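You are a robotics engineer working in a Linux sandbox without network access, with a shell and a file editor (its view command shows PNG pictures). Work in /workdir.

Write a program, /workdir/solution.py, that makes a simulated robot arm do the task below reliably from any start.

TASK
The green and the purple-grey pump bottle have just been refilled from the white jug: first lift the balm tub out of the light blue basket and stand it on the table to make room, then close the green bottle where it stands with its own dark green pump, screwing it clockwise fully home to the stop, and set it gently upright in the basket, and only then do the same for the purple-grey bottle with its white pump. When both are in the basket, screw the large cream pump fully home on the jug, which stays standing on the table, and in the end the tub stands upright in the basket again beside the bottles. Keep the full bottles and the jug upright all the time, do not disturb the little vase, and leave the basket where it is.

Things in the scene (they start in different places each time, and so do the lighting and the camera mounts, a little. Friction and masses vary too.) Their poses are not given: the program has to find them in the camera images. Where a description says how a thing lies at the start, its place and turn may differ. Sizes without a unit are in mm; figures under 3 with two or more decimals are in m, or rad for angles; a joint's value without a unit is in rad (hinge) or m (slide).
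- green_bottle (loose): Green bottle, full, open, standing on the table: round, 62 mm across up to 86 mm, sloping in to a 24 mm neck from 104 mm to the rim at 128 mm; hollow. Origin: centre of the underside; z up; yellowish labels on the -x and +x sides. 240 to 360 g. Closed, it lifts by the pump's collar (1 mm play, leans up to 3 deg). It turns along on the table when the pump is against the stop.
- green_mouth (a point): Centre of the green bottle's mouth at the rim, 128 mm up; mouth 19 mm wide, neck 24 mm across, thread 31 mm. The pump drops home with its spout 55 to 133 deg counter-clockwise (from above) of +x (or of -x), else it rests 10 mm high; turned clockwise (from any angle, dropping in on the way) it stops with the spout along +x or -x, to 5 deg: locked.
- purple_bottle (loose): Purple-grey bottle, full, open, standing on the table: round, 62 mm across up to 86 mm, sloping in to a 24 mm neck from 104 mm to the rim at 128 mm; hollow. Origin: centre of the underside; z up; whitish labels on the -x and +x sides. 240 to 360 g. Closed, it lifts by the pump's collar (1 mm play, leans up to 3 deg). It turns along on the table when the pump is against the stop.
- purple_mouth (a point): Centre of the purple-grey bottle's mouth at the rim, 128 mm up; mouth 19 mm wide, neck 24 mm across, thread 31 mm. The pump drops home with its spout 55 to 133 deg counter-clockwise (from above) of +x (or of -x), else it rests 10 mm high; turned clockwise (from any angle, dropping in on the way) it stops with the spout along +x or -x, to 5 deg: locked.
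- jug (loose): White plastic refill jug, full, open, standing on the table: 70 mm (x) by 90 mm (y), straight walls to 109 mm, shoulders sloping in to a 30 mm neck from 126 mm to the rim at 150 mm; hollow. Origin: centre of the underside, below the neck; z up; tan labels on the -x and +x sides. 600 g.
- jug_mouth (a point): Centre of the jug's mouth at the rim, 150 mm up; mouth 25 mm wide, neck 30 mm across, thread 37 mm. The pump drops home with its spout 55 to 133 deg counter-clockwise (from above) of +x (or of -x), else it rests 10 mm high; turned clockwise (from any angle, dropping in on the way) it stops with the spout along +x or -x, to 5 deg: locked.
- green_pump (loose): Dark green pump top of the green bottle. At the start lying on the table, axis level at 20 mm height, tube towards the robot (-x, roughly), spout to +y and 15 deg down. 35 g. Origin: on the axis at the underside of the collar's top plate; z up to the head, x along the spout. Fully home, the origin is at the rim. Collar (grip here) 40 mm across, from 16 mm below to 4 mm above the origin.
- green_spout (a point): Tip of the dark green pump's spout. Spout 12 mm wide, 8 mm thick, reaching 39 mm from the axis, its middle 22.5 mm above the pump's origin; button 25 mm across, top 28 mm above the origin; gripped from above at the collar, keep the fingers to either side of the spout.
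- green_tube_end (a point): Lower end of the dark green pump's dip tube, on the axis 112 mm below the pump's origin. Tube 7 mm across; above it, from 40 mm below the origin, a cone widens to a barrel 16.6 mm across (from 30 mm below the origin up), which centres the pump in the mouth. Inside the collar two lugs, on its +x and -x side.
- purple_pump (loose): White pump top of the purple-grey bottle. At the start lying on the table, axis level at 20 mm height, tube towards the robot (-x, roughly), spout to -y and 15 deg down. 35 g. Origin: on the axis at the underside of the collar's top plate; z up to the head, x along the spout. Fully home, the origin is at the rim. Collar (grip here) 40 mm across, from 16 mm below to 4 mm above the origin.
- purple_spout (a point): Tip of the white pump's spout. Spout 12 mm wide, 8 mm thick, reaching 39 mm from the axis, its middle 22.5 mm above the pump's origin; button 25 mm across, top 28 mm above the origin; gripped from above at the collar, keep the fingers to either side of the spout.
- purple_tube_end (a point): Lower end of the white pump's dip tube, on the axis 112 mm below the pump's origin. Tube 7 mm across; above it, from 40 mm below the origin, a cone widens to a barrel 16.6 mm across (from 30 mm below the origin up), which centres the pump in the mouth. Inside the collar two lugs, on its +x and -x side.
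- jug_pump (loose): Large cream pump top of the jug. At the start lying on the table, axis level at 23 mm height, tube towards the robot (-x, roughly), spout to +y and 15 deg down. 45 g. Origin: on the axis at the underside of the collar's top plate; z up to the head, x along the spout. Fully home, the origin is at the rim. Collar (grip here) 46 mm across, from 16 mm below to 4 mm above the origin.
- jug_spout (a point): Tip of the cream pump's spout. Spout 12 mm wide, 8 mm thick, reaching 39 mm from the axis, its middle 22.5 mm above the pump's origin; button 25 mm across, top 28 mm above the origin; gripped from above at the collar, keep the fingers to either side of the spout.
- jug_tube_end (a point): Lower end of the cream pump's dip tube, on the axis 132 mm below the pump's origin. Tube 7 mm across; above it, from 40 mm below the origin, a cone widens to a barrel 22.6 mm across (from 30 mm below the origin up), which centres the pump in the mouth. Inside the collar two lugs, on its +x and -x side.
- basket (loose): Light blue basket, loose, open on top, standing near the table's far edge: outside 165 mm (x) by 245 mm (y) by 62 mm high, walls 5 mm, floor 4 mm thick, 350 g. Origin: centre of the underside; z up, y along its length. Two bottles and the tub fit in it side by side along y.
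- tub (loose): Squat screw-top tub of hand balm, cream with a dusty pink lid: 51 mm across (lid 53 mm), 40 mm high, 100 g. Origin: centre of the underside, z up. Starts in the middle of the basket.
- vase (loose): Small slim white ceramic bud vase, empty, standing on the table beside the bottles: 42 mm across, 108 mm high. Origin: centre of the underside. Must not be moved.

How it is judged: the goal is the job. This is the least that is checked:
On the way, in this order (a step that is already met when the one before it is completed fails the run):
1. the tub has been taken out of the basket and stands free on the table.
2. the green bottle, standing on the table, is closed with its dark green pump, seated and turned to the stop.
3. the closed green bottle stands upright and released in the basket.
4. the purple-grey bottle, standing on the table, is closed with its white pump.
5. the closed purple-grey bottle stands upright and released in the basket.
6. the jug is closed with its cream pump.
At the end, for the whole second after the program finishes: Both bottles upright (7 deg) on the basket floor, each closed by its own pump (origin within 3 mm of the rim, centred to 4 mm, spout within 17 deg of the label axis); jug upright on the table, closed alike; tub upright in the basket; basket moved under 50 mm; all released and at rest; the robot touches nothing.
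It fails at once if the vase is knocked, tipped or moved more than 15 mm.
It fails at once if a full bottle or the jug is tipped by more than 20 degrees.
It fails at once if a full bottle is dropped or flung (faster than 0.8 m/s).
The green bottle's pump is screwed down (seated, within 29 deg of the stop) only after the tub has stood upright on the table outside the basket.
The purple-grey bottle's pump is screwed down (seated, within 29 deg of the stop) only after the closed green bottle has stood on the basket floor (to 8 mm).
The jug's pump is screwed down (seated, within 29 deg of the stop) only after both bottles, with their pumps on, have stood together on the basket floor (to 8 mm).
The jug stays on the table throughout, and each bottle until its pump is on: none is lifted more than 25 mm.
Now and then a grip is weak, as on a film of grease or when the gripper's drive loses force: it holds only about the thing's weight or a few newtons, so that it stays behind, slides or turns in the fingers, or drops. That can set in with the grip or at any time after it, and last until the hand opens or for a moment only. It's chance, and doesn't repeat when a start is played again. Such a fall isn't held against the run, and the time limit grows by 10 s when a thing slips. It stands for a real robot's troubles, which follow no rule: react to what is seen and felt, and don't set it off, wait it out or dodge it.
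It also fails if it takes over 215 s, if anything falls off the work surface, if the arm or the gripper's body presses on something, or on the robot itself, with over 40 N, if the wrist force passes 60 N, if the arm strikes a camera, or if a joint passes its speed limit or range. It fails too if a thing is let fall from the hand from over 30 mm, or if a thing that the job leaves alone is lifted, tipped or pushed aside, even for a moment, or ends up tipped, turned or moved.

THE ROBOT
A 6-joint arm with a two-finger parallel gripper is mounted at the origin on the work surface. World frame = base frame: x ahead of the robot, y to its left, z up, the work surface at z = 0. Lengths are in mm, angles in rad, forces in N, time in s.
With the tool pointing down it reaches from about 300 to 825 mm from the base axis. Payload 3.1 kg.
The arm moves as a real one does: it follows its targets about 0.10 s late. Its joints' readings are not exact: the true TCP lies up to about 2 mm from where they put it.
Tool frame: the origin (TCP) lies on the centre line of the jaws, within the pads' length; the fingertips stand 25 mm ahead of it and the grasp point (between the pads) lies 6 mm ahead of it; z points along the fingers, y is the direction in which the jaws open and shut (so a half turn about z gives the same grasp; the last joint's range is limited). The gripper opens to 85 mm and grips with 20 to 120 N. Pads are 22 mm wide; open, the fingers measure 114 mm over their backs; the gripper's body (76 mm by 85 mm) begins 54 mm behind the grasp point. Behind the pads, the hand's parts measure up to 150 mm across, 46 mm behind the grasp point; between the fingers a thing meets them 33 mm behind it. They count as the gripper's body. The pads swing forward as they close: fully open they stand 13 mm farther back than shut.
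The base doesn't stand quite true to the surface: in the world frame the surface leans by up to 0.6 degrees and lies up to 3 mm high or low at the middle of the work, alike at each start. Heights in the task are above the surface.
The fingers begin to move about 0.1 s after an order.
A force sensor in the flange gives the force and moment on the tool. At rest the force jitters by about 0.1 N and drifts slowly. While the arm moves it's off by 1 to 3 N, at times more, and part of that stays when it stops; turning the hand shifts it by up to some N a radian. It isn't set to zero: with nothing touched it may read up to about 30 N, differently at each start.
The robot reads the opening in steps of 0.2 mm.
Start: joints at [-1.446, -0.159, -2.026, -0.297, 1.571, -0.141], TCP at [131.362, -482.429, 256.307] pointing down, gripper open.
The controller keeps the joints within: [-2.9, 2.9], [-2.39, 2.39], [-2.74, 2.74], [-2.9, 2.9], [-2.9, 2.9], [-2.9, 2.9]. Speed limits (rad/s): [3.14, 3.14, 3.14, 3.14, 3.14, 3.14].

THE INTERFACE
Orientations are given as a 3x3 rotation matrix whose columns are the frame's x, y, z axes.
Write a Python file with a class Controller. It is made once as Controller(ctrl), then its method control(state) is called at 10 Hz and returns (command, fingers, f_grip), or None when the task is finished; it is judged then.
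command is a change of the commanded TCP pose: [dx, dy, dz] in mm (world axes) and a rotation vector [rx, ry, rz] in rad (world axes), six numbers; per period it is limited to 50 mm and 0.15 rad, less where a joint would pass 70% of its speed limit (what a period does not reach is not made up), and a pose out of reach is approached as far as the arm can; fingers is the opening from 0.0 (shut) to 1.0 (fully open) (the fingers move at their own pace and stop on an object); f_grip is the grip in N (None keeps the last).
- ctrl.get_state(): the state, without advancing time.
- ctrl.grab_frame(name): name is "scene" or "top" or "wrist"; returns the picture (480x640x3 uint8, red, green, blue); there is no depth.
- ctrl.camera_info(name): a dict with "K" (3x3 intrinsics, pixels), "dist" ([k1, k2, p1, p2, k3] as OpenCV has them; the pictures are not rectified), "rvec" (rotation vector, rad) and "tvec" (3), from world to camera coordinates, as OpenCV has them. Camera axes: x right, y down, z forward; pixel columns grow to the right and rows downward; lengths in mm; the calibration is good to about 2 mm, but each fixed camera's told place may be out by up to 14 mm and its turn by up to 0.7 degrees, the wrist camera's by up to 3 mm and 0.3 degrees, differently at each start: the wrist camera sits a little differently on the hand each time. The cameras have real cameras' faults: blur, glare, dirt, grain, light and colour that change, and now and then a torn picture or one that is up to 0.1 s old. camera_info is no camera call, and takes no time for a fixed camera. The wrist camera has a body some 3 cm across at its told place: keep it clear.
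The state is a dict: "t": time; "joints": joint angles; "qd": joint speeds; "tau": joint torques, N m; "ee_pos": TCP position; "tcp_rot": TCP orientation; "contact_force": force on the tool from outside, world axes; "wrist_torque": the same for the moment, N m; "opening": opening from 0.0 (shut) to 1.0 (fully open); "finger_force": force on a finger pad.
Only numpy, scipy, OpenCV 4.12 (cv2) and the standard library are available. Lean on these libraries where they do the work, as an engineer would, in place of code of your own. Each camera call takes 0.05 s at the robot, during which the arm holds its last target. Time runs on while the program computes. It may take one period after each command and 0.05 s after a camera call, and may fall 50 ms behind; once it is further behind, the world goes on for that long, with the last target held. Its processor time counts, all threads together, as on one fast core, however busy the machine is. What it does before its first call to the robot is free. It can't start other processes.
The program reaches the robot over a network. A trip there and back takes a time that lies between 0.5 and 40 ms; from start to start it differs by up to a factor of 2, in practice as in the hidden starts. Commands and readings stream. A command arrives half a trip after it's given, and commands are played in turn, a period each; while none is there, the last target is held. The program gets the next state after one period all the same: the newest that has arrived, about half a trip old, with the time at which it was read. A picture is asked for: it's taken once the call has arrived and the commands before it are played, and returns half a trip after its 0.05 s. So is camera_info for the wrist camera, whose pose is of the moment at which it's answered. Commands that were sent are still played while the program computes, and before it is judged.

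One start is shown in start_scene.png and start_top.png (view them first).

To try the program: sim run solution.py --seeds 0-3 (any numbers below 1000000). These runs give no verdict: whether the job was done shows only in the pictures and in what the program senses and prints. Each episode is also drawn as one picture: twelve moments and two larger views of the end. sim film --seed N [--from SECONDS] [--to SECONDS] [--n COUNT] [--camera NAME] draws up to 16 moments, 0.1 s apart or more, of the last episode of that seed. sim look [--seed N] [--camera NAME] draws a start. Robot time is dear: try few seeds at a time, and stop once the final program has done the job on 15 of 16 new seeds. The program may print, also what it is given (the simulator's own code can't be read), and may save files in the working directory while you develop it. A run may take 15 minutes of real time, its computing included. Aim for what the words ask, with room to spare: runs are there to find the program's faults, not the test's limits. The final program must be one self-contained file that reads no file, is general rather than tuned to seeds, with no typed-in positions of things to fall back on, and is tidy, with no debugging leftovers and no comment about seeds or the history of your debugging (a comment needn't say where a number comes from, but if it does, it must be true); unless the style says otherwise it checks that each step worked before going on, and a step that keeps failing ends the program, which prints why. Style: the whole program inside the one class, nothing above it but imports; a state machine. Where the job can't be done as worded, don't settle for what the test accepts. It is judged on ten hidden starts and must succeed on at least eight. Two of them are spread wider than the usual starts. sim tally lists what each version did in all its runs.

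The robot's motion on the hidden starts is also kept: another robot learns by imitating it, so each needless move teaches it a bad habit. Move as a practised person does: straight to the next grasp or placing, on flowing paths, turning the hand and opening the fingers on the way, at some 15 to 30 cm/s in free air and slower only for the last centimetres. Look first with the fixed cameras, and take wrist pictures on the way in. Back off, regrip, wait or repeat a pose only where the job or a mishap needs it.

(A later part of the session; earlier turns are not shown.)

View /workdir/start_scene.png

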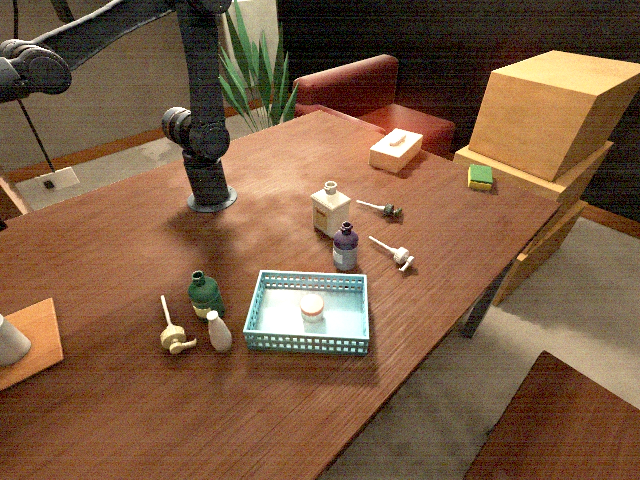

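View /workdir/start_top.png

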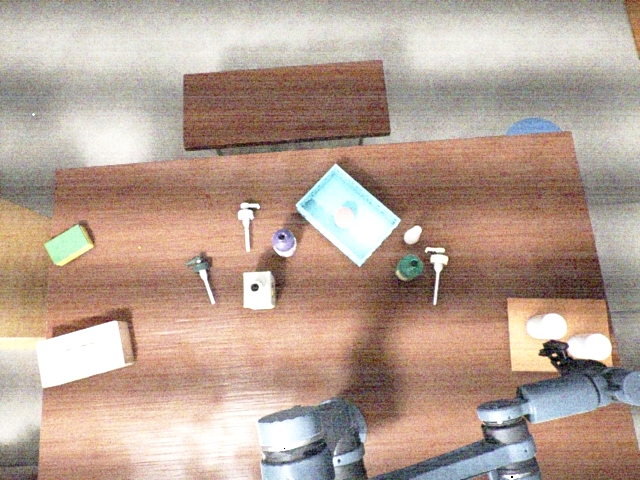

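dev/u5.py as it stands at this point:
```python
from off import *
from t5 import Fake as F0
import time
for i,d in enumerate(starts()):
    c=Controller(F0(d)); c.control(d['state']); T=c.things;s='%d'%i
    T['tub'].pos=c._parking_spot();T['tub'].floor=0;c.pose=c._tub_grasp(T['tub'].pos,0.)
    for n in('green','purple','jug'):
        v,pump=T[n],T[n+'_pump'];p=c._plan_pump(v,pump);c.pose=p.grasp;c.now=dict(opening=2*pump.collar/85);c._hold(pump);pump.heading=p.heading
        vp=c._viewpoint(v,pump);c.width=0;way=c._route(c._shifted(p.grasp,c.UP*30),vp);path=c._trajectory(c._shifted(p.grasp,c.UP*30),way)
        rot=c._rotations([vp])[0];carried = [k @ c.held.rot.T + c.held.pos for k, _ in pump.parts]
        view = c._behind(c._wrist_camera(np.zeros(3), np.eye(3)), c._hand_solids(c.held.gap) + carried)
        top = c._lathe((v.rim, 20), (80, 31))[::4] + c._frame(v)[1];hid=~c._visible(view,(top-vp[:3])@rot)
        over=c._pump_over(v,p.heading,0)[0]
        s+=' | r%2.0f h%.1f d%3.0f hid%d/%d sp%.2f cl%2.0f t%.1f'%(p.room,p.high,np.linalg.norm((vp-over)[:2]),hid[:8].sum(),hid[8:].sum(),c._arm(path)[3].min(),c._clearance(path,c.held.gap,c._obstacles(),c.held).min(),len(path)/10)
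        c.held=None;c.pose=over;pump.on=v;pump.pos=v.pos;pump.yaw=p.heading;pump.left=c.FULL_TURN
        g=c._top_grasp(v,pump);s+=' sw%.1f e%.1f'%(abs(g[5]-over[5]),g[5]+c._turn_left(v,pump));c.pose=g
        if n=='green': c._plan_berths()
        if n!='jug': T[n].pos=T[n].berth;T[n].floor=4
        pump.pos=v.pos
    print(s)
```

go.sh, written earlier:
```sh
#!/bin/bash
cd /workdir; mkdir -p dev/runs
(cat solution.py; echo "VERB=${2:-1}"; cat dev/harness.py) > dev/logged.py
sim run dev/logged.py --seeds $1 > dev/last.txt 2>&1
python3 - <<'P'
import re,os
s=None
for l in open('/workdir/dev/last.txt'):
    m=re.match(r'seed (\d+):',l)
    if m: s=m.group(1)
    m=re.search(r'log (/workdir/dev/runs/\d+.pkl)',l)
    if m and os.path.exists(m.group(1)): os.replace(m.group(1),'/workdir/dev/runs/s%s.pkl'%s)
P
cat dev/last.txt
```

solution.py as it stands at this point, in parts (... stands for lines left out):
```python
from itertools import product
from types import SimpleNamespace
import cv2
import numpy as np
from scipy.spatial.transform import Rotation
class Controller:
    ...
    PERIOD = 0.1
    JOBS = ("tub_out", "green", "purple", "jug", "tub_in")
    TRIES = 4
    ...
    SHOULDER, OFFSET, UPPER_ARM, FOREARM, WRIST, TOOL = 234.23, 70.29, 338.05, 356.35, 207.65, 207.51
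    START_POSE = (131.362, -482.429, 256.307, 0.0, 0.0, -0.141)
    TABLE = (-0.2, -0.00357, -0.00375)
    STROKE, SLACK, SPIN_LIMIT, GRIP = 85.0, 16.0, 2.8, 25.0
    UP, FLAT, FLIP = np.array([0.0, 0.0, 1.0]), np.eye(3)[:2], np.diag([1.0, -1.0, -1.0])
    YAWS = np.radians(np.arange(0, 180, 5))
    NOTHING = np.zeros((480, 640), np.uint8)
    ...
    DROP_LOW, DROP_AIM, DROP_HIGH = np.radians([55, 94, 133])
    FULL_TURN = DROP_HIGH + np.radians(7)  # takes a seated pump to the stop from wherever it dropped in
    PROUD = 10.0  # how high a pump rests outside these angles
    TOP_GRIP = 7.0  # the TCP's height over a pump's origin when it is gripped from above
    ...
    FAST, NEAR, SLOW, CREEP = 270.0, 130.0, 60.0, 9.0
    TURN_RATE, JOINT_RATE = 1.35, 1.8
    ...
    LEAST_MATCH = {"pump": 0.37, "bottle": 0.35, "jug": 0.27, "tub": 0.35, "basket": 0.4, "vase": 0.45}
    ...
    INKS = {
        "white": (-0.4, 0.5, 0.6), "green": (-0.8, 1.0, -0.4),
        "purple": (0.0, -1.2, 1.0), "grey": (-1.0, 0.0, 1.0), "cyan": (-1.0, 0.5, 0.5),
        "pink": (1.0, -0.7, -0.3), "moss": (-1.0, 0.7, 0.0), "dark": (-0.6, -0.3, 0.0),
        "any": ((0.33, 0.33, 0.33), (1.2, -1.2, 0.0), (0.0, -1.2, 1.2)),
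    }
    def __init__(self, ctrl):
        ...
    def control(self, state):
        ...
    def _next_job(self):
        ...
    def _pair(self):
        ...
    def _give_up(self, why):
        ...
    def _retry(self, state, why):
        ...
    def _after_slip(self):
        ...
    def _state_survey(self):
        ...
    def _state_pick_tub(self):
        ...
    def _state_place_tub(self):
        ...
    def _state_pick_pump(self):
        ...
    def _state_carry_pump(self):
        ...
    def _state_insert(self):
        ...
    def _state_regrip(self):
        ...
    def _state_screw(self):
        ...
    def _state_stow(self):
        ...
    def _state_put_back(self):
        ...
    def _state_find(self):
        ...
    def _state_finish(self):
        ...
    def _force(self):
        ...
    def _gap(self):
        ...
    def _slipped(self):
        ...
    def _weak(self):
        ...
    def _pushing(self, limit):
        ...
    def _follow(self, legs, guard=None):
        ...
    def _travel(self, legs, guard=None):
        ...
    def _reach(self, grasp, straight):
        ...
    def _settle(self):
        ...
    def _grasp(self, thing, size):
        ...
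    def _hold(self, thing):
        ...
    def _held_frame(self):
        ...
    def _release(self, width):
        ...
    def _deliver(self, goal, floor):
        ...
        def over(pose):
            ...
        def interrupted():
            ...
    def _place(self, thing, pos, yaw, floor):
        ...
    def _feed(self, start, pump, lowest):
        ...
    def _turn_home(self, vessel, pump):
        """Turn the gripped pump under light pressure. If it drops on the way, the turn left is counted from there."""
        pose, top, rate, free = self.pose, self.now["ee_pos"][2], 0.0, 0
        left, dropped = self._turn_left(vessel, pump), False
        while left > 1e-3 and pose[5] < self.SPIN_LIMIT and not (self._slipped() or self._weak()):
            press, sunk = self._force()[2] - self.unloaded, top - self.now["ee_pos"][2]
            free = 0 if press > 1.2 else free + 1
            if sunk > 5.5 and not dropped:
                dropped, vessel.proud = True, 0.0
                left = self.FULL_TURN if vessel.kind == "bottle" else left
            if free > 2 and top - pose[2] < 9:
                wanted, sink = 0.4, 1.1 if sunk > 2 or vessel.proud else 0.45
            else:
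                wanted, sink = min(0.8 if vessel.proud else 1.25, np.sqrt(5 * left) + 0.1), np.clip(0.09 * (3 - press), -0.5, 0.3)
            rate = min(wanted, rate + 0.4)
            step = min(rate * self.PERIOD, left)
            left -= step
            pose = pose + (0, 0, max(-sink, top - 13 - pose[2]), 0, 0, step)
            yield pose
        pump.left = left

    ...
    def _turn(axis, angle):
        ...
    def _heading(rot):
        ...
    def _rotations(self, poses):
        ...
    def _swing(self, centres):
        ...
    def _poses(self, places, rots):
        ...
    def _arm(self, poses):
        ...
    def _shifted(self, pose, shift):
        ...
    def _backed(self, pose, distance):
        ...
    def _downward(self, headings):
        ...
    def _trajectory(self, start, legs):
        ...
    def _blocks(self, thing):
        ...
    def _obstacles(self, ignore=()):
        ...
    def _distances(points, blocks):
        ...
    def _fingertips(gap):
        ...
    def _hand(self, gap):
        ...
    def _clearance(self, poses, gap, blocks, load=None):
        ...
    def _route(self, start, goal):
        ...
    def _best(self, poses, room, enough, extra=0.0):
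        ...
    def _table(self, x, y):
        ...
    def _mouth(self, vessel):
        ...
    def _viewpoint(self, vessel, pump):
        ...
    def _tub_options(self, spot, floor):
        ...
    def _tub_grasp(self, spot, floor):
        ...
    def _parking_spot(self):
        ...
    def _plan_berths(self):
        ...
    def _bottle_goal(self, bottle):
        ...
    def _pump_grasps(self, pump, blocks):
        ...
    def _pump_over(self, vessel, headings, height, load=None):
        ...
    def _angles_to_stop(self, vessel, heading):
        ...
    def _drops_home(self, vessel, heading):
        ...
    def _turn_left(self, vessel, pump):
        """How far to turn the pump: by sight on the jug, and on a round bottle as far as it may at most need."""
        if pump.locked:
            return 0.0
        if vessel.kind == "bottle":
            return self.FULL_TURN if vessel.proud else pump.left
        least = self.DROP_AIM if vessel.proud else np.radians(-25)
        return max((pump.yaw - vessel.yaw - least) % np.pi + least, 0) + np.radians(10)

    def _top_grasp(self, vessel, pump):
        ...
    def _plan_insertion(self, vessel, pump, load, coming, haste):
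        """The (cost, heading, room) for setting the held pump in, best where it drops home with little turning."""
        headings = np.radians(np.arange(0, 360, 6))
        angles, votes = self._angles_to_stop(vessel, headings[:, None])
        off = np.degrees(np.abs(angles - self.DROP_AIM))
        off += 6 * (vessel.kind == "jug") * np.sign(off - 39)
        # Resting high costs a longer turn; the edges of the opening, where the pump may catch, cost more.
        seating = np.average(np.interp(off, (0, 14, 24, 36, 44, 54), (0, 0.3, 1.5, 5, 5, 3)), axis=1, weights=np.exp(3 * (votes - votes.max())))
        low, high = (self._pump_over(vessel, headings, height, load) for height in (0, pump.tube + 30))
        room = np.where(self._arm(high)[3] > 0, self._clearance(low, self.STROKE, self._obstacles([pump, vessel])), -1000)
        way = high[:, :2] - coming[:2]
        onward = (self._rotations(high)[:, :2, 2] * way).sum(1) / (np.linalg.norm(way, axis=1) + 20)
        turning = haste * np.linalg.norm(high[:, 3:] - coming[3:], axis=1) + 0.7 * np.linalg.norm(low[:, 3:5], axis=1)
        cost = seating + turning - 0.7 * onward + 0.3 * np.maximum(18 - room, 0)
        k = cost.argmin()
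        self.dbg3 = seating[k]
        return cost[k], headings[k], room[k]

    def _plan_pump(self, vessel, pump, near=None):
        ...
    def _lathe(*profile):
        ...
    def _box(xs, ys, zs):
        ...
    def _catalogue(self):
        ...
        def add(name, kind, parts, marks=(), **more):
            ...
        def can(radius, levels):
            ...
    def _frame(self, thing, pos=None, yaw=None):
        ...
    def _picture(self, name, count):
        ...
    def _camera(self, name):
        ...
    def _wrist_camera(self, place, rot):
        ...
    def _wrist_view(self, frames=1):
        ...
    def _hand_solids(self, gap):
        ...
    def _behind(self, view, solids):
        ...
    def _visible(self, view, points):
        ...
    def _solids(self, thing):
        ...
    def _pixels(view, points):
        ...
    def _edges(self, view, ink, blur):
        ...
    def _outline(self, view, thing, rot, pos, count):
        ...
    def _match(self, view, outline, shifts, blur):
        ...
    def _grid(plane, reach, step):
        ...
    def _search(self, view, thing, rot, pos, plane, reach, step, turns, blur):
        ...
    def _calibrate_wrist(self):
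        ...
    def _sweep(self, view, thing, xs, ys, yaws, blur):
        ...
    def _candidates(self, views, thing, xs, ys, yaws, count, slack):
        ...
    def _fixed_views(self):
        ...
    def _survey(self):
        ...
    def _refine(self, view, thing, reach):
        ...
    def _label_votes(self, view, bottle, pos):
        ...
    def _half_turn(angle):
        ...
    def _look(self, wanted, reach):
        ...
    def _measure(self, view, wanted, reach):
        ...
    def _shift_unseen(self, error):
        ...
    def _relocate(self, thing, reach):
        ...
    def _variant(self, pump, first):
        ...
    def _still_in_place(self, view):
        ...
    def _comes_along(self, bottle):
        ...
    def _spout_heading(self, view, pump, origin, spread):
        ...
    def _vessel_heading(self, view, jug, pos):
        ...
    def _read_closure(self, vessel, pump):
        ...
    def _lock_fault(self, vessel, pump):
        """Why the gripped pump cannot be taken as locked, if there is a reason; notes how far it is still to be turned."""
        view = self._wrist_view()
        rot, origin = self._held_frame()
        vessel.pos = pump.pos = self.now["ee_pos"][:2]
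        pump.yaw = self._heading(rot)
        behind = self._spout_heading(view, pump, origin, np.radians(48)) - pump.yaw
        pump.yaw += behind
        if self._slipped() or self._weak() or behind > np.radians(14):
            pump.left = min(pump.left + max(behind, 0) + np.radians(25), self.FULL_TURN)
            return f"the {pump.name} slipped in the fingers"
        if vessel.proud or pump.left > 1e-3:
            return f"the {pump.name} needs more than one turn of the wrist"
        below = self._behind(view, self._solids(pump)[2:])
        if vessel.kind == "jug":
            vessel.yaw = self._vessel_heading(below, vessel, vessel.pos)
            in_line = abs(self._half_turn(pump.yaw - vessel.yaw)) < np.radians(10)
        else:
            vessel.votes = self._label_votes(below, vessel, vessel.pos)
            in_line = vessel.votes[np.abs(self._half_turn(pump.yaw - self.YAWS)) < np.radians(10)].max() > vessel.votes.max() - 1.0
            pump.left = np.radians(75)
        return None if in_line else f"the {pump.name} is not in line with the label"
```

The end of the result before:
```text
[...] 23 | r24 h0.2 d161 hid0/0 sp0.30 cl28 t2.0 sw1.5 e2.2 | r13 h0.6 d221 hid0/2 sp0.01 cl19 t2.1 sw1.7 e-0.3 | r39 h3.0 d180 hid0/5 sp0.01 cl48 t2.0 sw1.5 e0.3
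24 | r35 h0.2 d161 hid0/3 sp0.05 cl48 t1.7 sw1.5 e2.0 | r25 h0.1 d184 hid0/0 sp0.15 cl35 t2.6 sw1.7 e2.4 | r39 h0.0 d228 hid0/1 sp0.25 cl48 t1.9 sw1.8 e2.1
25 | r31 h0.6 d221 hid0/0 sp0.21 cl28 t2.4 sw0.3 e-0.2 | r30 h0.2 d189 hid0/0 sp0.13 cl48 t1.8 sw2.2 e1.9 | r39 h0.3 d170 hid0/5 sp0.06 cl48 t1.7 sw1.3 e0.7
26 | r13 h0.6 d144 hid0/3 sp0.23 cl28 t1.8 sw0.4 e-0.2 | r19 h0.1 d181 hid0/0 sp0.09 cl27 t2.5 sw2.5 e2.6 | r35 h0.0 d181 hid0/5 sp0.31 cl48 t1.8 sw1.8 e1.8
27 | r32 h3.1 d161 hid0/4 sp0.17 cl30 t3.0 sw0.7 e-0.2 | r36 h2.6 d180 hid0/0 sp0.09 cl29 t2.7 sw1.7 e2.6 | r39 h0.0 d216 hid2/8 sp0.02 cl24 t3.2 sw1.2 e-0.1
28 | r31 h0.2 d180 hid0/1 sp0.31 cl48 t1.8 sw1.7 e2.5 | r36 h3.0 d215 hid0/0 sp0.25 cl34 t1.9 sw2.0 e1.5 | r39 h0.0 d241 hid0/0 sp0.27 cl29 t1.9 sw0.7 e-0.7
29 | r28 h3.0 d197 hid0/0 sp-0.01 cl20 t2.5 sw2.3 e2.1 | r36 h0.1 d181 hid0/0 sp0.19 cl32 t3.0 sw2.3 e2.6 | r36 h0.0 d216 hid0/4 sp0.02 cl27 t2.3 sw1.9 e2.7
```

```bash
cd /workdir; python3 - <<'E'
s=open('solution.py').read()
def rep(a,b):
    global s
    assert s.count(a)==1,a
    s=s.replace(a,b)
rep("        pump.left = left\n","        pump.left = self.FULL_TURN if vessel.proud else left\n")
rep("if vessel.proud or pump.left > 1e-3:","if pump.left > 1e-3:")
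rep("            return self.FULL_TURN if vessel.proud else pump.left\n","            return self.FULL_TURN if vessel.proud else pump.left\n")
rep('''        cost = seating + turning - 0.7''','''        most = self.SPIN_LIMIT - self.FULL_TURN
        regrip = most - (most - self._poses(self._mouth(vessel), self._downward(headings))[:, 5]) % np.pi
        cost = seating + turning + 0.35 * np.abs(low[:, 5] - regrip) - 0.7''')
open('solution.py','w').write(s)
E
cd dev; python3 u5.py | cut -c1-200 | awk '{print}' | grep -o "sw[0-9.]*\|h[0-9].[0-9]" | sort | uniq -c | awk '{printf "%s:%s ",$2,$1}'; cd ..; dev/go.sh 0,1,5,6
```

```text
h0.0:14 h0.1:10 h0.2:10 h0.3:6 h0.4:3 h0.5:3 h0.6:6 h0.7:2 h0.8:2 h0.9:1 h1.0:2 h1.1:3 h1.3:3 h1.4:1 h1.5:3 h1.6:1 h2.0:1 h2.3:1 h2.6:2 h3.0:11 h3.1:4 h3.2:1 sw0.3:1 sw0.4:1 sw0.5:1 sw0.6:1 sw0.7:3 sw0.8:5 sw0.9:1 sw1.1:3 sw1.2:4 sw1.3:6 sw1.4:6 sw1.5:8 sw1.6:5 sw1.7:6 sw1.8:5 sw1.9:7 sw2.0:3 sw2.1:6 sw2.2:3 sw2.3:5 sw2.4:4 sw2.5:1 sw2.6:3 sw4.9:2 seed 0: ran (75.13 s, 3.67 s of it while the program computed)
  peaks (forces smoothed over 0.04 s; joint_speed as a share of its limit): {'wrist_N': 8.25, 'joint_speed': 0.5}
  printed:
    log /workdir/dev/runs/1799223649551892318.pkl
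    0.0 survey
    2.2 pick_tub
        fit tub 0.63 d=[-5.   0.5] 0.0
        fit basket 0.67 d=[ 0.5 -1. ] 0.0
        fit green_pump 0.59 d=[-5.5 -0.5] 0.8
    7.6 place_tub
        plan tilt 28 roll 0 head 30 room 17.0 high 0.7
    10.7 pick_pump
        fit green_pump 0.58 d=[ 1.5 -1.5] -0.8
        fit purple_pump 0.39 d=[-6. -4.] 0.0
        plan tilt 28 roll 0 head 30 room 19.0 high 0.7
    14.8 carry_pump
        hold True 0.44 0.43
        fit green 0.72 d=[-1. -5.] 0.0
    17.4 insert
        drops True [110. 105. 100.  95.]
        feed 2.0
    22.1 regrip
        closure True d=[-1.5  0. ] proud 0->0 dyaw 4 angle [109. 104.] left 140
    25.8 screw
        lock None spout 0.30 dyaw -4 angle [ 0. -5.] lead 0.0
    28.1 stow
        along True 0.49 0.34
        plan tilt 36 roll 0 head 198 room 36.0 high 0.3
    31.4 pick_pump
        fit purple_pump 0.46 d=[-5.  -3.5] 0.0
        plan tilt 36 roll 0 head 198 room 36.0 high 0.3
    36.0 carry_pump
        hold True 0.31 0.31
        fit purple 0.69 d=[3.5 0.5] 0.0
        fit jug 0.38 d=[ 5. -1.] 0.0
        fit jug_pump 0.37 d=[2.5 5. ] 0.7
        fit vase 0.93 d=[4. 7.] 0.0
    38.4 insert
        drops True [108. 103.  98.]
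        feed 2.0
    43.3 regrip
        closure True d=[-1.5  0.8] proud 0->0 dyaw 0 angle [103.] left 140
    47.2 screw
        lock None spout 0.24 dyaw -0 angle [-2.] lead 0.0
    49.6 stow
        along True 0.68 0.40
        plan tilt 28 roll 1 head 6 room 3.0 high 0.1
    52.9 pick_pump
        fit jug_pump 0.67 d=[1. 5.] 0.7
        fit vase 0.64 d=[-1. -2.] 0.0
        plan tilt 28 roll 0 head 0 room 0.0 high 0.3
    56.9 carry_pump
        hold True 0.39 0.40
        fit jug 0.51 d=[-1.5  4. ] 0.0
    59.7 insert
        drops True [75.]
        feed 2.0
    64.7 regrip
        closure False d=[0. 0.] proud 0->0 dyaw 0 angle [75.] left 85
    66.9 s, regrip: cannot see the jug_pump on the jug; going on with find
    66.9 find
        fit jug_pump 0.13 d=[1.  0.5] 0.0
        fit jug_pump 0.14 d=[ 0.5 -1. ] -1.5
        fit jug_pump 0.02 d=[-2.5 -3.5] 6.8
        fit jug_pump 0.03 d=[-2.5 -3.5] 6.8
        fit jug_pump 0.25 d=[-8.5 -8.5] 4.5
        fit jug_pump 0.25 d=[-8.5 -9.5] 5.3
        fit jug_pump 0.27 d=[-2.5  8. ] -4.5
        fit jug_pump 0.28 d=[-2.5  8. ] -4.5
    67.9 s, find: cannot find the jug_pump; going on with find
        fit jug_pump 0.04 d=[-7.5 10.5] 9.0
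        fit jug_pump 0.06 d=[-6.5  6. ] 3.7
        fit jug_pump 0.23 d=[-11.5 -10.5] 3.7
        fit jug_pump 0.23 d=[-12.  -10.5] 3.7
        fit jug_pump 0.22 d=[-6.   2.5] -1.5
        fit jug_pump 0.21 d=[-5.5  2.5] -1.5
        fit jug_pump 0.27 d=[ 1.  -4.5] -3.0
        fit jug_pump 0.27 d=[-0.5 -5. ] -3.0
    69.3 s, find: cannot find the jug_pump; going on with find
        fit jug_pump 0.34 d=[-6.5  0. ] -4.5
        fit jug_pump 0.36 d=[-6.5 -0.5] -4.5
        fit jug_pump 0.34 d=[-7.5 -8.5] -4.5
        fit jug_pump 0.31 d=[ -4.5 -10. ] -2.3
        fit jug_pump 0.07 d=[ 3.5 12.5] 11.3
        fit jug_pump 0.09 d=[ 3.5 12.5] 9.0
        fit jug_pump 0.12 d=[-1.5  2. ] 0.8
        fit jug_pump 0.12 d=[-1.5  2. ] 0.8
    70.9 s, find: cannot find the jug_pump; going on with find
        fit jug_pump 0.06 d=[-7.5 12.5] 11.2
        fit jug_pump 0.12 d=[-8.   1.5] -3.8
        fit jug_pump 0.23 d=[-6.5 -0.5] -4.5
        fit jug_pump 0.25 d=[-6.5 -0.5] -4.5
        fit jug_pump 0.04 d=[-12. -10.] -0.8
        fit jug_pump 0.03 d=[-12.5 -12.5] -6.7
        fit jug_pump 0.03 d=[ 4.5 -7.5] 3.7
        fit jug_pump 0.03 d=[ 5.  -1.5] -3.7
    Stopped at 72.7 s in find: cannot find the jug_pump; the step has failed 4 times
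    72.7 done
    END 72.7 jobs left ['jug', 'tub_in']
seed 1: ran (88.41 s, 2.4 s of it while the program computed)
  peaks (forces smoothed over 0.04 s; joint_speed as a share of its limit): {'wrist_N': 7.75, 'joint_speed': 0.48}
  printed:
    log /workdir/dev/runs/1799223650035070762.pkl
    0.0 survey
    2.8 pick_tub
        fit tub 0.87 d=[ 6. -9.] 0.0
        fit basket 0.78 d=[3.5 0.5] 0.8
        fit green_pump 0.38 d=[-3.5 -4.5] 0.0
        fit purple_pump 0.37 d=[-7.5 -0.5] 0.8
    8.1 place_tub
        plan tilt 28 roll 2 head 120 room 21.0 high 0.7
    11.9 pick_pump
        fit green_pump 0.61 d=[-5.  -6.5] 0.7
        plan tilt 28 roll 0 head 126 room 17.0 high 1.4
    15.7 carry_pump
        hold True 0.43 0.42
        fit green 0.64 d=[-1.  0.] 0.0
        fit purple 0.63 d=[ 0. -1.] 0.0
        fit purple_pump 0.57 d=[-2.  4.] 3.0
    18.3 insert
        drops True [121. 116. 111.]
        feed 7.3
    22.7 regrip
        closure True d=[0.  0.8] proud 10->10 dyaw 0 angle [116.] left 140
    26.5 screw
        lock None spout 0.41 dyaw -0 angle [4.] lead 0.0
    31.2 stow
        along True 0.59 0.31
        plan tilt 36 roll 0 head 150 room 25.0 high 1.2
    35.0 pick_pump
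        fit purple_pump 0.62 d=[-3. -2.] -1.5
        fit jug_pump 0.45 d=[-5.5  0. ] -1.5
        plan tilt 36 roll 0 head 150 room 32.0 high 1.2
    39.1 carry_pump
        hold True 0.49 0.49
        fit purple 0.72 d=[-1.5 -0.5] 0.0
        fit vase 0.90 d=[-0.5 -1.5] 0.0
    41.8 insert
        drops True [115.]
        feed 2.0
    46.5 regrip
        closure True d=[0.  0.8] proud 0->0 dyaw 0 angle [115.] left 140
    50.8 screw
        lock None spout 0.25 dyaw -0 angle [0.] lead 0.0
    53.2 stow
        along True 0.28 0.16
        plan tilt 36 roll 0 head 318 room 39.0 high 0.3
    56.4 pick_pump
        fit jug_pump 0.60 d=[ 2.  -2.5] 0.7
        plan tilt 36 roll 0 head 318 room 39.0 high 0.3
    61.1 carry_pump
        hold True 0.37 0.37
        fit jug 0.67 d=[-0.5 -1. ] 0.0
    63.7 insert
        drops True [112.]
        feed 2.0
    68.6 regrip
        closure True d=[0. 0.] proud 0->0 dyaw 0 angle [112.] left 122
    74.7 screw
        lock None spout 0.35 dyaw 0 angle [-3.] lead 0.0
    77.3 pick_tub
        fit tub 0.77 d=[0.5 0. ] 0.0
    82.2 place_tub
    85.5 finish
        fit tub 0.87 d=[0.5 0.5] 0.0
    Done at 86.8 s
    86.8 done
    END 86.8 jobs left []
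seed 5: ran (83.5 s, 2.17 s of it while the program computed)
  peaks (forces smoothed over 0.04 s; joint_speed as a share of its limit): {'wrist_N': 13.04, 'joint_speed': 0.57}
  printed:
    log /workdir/dev/runs/1799223650269286737.pkl
    0.0 survey
    2.6 pick_tub
        fit tub 0.88 d=[1.  4.5] 0.0
        fit basket 0.77 d=[5. 1.] 0.8
        fit purple_pump 0.58 d=[-6.5 -1.5] -0.8
    7.6 place_tub
        plan tilt 36 roll 2 head 108 room 16.0 high 0.3
    10.9 pick_pump
        fit green_pump 0.61 d=[-1.   2.5] 2.2
        plan tilt 36 roll 2 head 108 room 14.0 high 0.3
    15.1 carry_pump
        16.6 WEAK True 20.4
        hold True 0.38 0.38
        fit green 0.71 d=[ 0.  -2.5] 0.0
    18.0 insert
        drops True [108. 103.  98. 113.]
        feed 2.0
        22.4 WEAK False 20.2
    22.8 regrip
        closure True d=[ 1.5 -1.5] proud 0->0 dyaw 4 angle [107. 102.] left 140
    26.3 screw
        lock None spout 0.35 dyaw -0 angle [-3.] lead 0.0
    28.7 stow
        along True 0.71 0.50
        plan tilt 36 roll 0 head 132 room 36.0 high 2.3
    32.5 pick_pump
        fit purple_pump 0.58 d=[ 0.5 -2. ] 0.0
        plan tilt 36 roll 0 head 132 room 36.0 high 2.3
    36.3 carry_pump
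        hold True 0.42 0.43
        fit purple 0.80 d=[-2. -5.] 0.0
        fit vase 0.89 d=[-0.5 -4. ] 0.0
    39.5 insert
        drops True [127. 122. 107. 102.  97.  82.]
        feed 2.0
    44.2 regrip
        closure True d=[0.8 0.8] proud 0->0 dyaw 4 angle [106.  86.] left 140
    48.4 screw
        lock None spout 0.19 dyaw 0 angle [1.] lead 0.0
    50.8 stow
        along True 0.76 0.54
        plan tilt 36 roll 0 head 132 room 39.0 high 1.1
    54.2 pick_pump
        fit jug_pump 0.61 d=[-7. -1.] 0.0
        plan tilt 36 roll 0 head 132 room 39.0 high 1.1
    59.0 carry_pump
        hold True 0.47 0.46
        fit jug 0.71 d=[-4.5 -0.5] 0.7
    61.9 insert
        drops True [120.]
        feed 2.0
    67.1 regrip
        closure True d=[1.5 0.8] proud 0->0 dyaw 0 angle [120.] left 130
    70.7 screw
        lock None spout 0.54 dyaw -0 angle [-0.] lead 0.0
    73.5 pick_tub
        fit tub 0.35 d=[ 2.5 -1. ] 0.0
    77.1 place_tub
    80.6 finish
        fit tub 0.87 d=[0.5 2.5] 0.0
    Done at 81.9 s
    81.9 done
    END 81.9 jobs left []
seed 6: ran (89.23 s, 1.65 s of it while the program computed)
  peaks (forces smoothed over 0.04 s; joint_speed as a share of its limit): {'wrist_N': 14.83, 'joint_speed': 0.57}
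  printed:
    log /workdir/dev/runs/1799223650269409411.pkl
    0.0 survey
    2.1 pick_tub
        fit tub 0.85 d=[0.5 2.5] 0.0
        fit basket 0.79 d=[-2.5 -1. ] -0.8
    7.2 place_tub
        plan tilt 36 roll 0 head 276 room 27.0 high 0.1
    10.6 pick_pump
        fit green_pump 0.46 d=[-1.  -1.5] 0.8
        plan tilt 36 roll 0 head 276 room 27.0 high 0.1
    14.0 carry_pump
        hold True 0.41 0.41
        fit green 0.74 d=[2.5 3. ] 0.0
        fit jug_pump 0.53 d=[-2.5  2.5] -2.2
        fit vase 0.66 d=[0.  4.5] 0.0
    17.1 insert
        drops True [ 96.  91. 101.]
        feed 2.0
    21.8 regrip
        closure True d=[ 0.8 -1.5] proud 0->0 dyaw 0 angle [96.] left 140
    27.8 screw
        lock None spout 0.48 dyaw -0 angle [-4.] lead 0.0
    30.2 stow
        along True 0.63 0.36
        plan tilt 28 roll 0 head 132 room 37.0 high 1.1
    33.6 pick_pump
        fit purple_pump 0.47 d=[ 1. -4.] -0.8
        plan tilt 28 roll 0 head 132 room 34.0 high 1.1
    38.0 carry_pump
        hold True 0.43 0.43
        fit purple 0.56 d=[1.5 0.5] 0.0
        fit jug_pump 0.43 d=[ 0.5 -0.5] 1.5
    41.0 insert
        drops True [117. 112.]
        feed 2.0
    46.0 regrip
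        closure True d=[-0.8  0. ] proud 0->0 dyaw 0 angle [112.] left 140
    50.4 screw
        50.5 WEAK True 11.5
        lock the purple_pump slipped in the fingers spout 0.27 dyaw -4 angle [106.] lead 5.6
        50.7 WEAK False 10.3
    51.2 s, screw: the purple_pump slipped in the fingers; going on with regrip
    51.2 regrip
        closure True d=[0. 0.] proud 0->0 dyaw 0 angle [106.] left 140
    53.7 screw
        lock None spout 0.30 dyaw 4 angle [100.   5.  -0.] lead 0.0
    56.1 stow
        along True 0.68 0.32
        plan tilt 36 roll 0 head 150 room 39.0 high 1.5
    60.3 pick_pump
        fit jug_pump 0.50 d=[-1.5  0. ] 1.5
        plan tilt 36 roll 0 head 150 room 39.0 high 1.5
    65.0 carry_pump
        hold True 0.42 0.41
        fit jug 0.58 d=[ 4. -2.] -6.8
    67.7 insert
        68.0 WEAK True 3.3
        68.1 WEAK False 31.4
        drops True [125.]
        feed 2.0
    73.1 regrip
        closure True d=[3.  1.5] proud 0->0 dyaw 0 angle [125.] left 135
    76.8 screw
        lock None spout 0.34 dyaw -0 angle [-4.] lead 0.0
    79.5 pick_tub
        fit tub 0.54 d=[0.5 0.5] 0.0
    83.2 place_tub
    86.3 finish
        fit tub 0.83 d=[0.  0.5] 0.0
    Done at 87.6 s
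    87.6 done
    END 87.6 jobs left []
seed 0 drawn, picture: /workdir/pics/film_50_0.png
seed 1 drawn, picture: /workdir/pics/film_50_1.png
seed 5 drawn, picture: /workdir/pics/film_50_5.png
seed 6 drawn, picture: /workdir/pics/film_50_6.png
4 run
```

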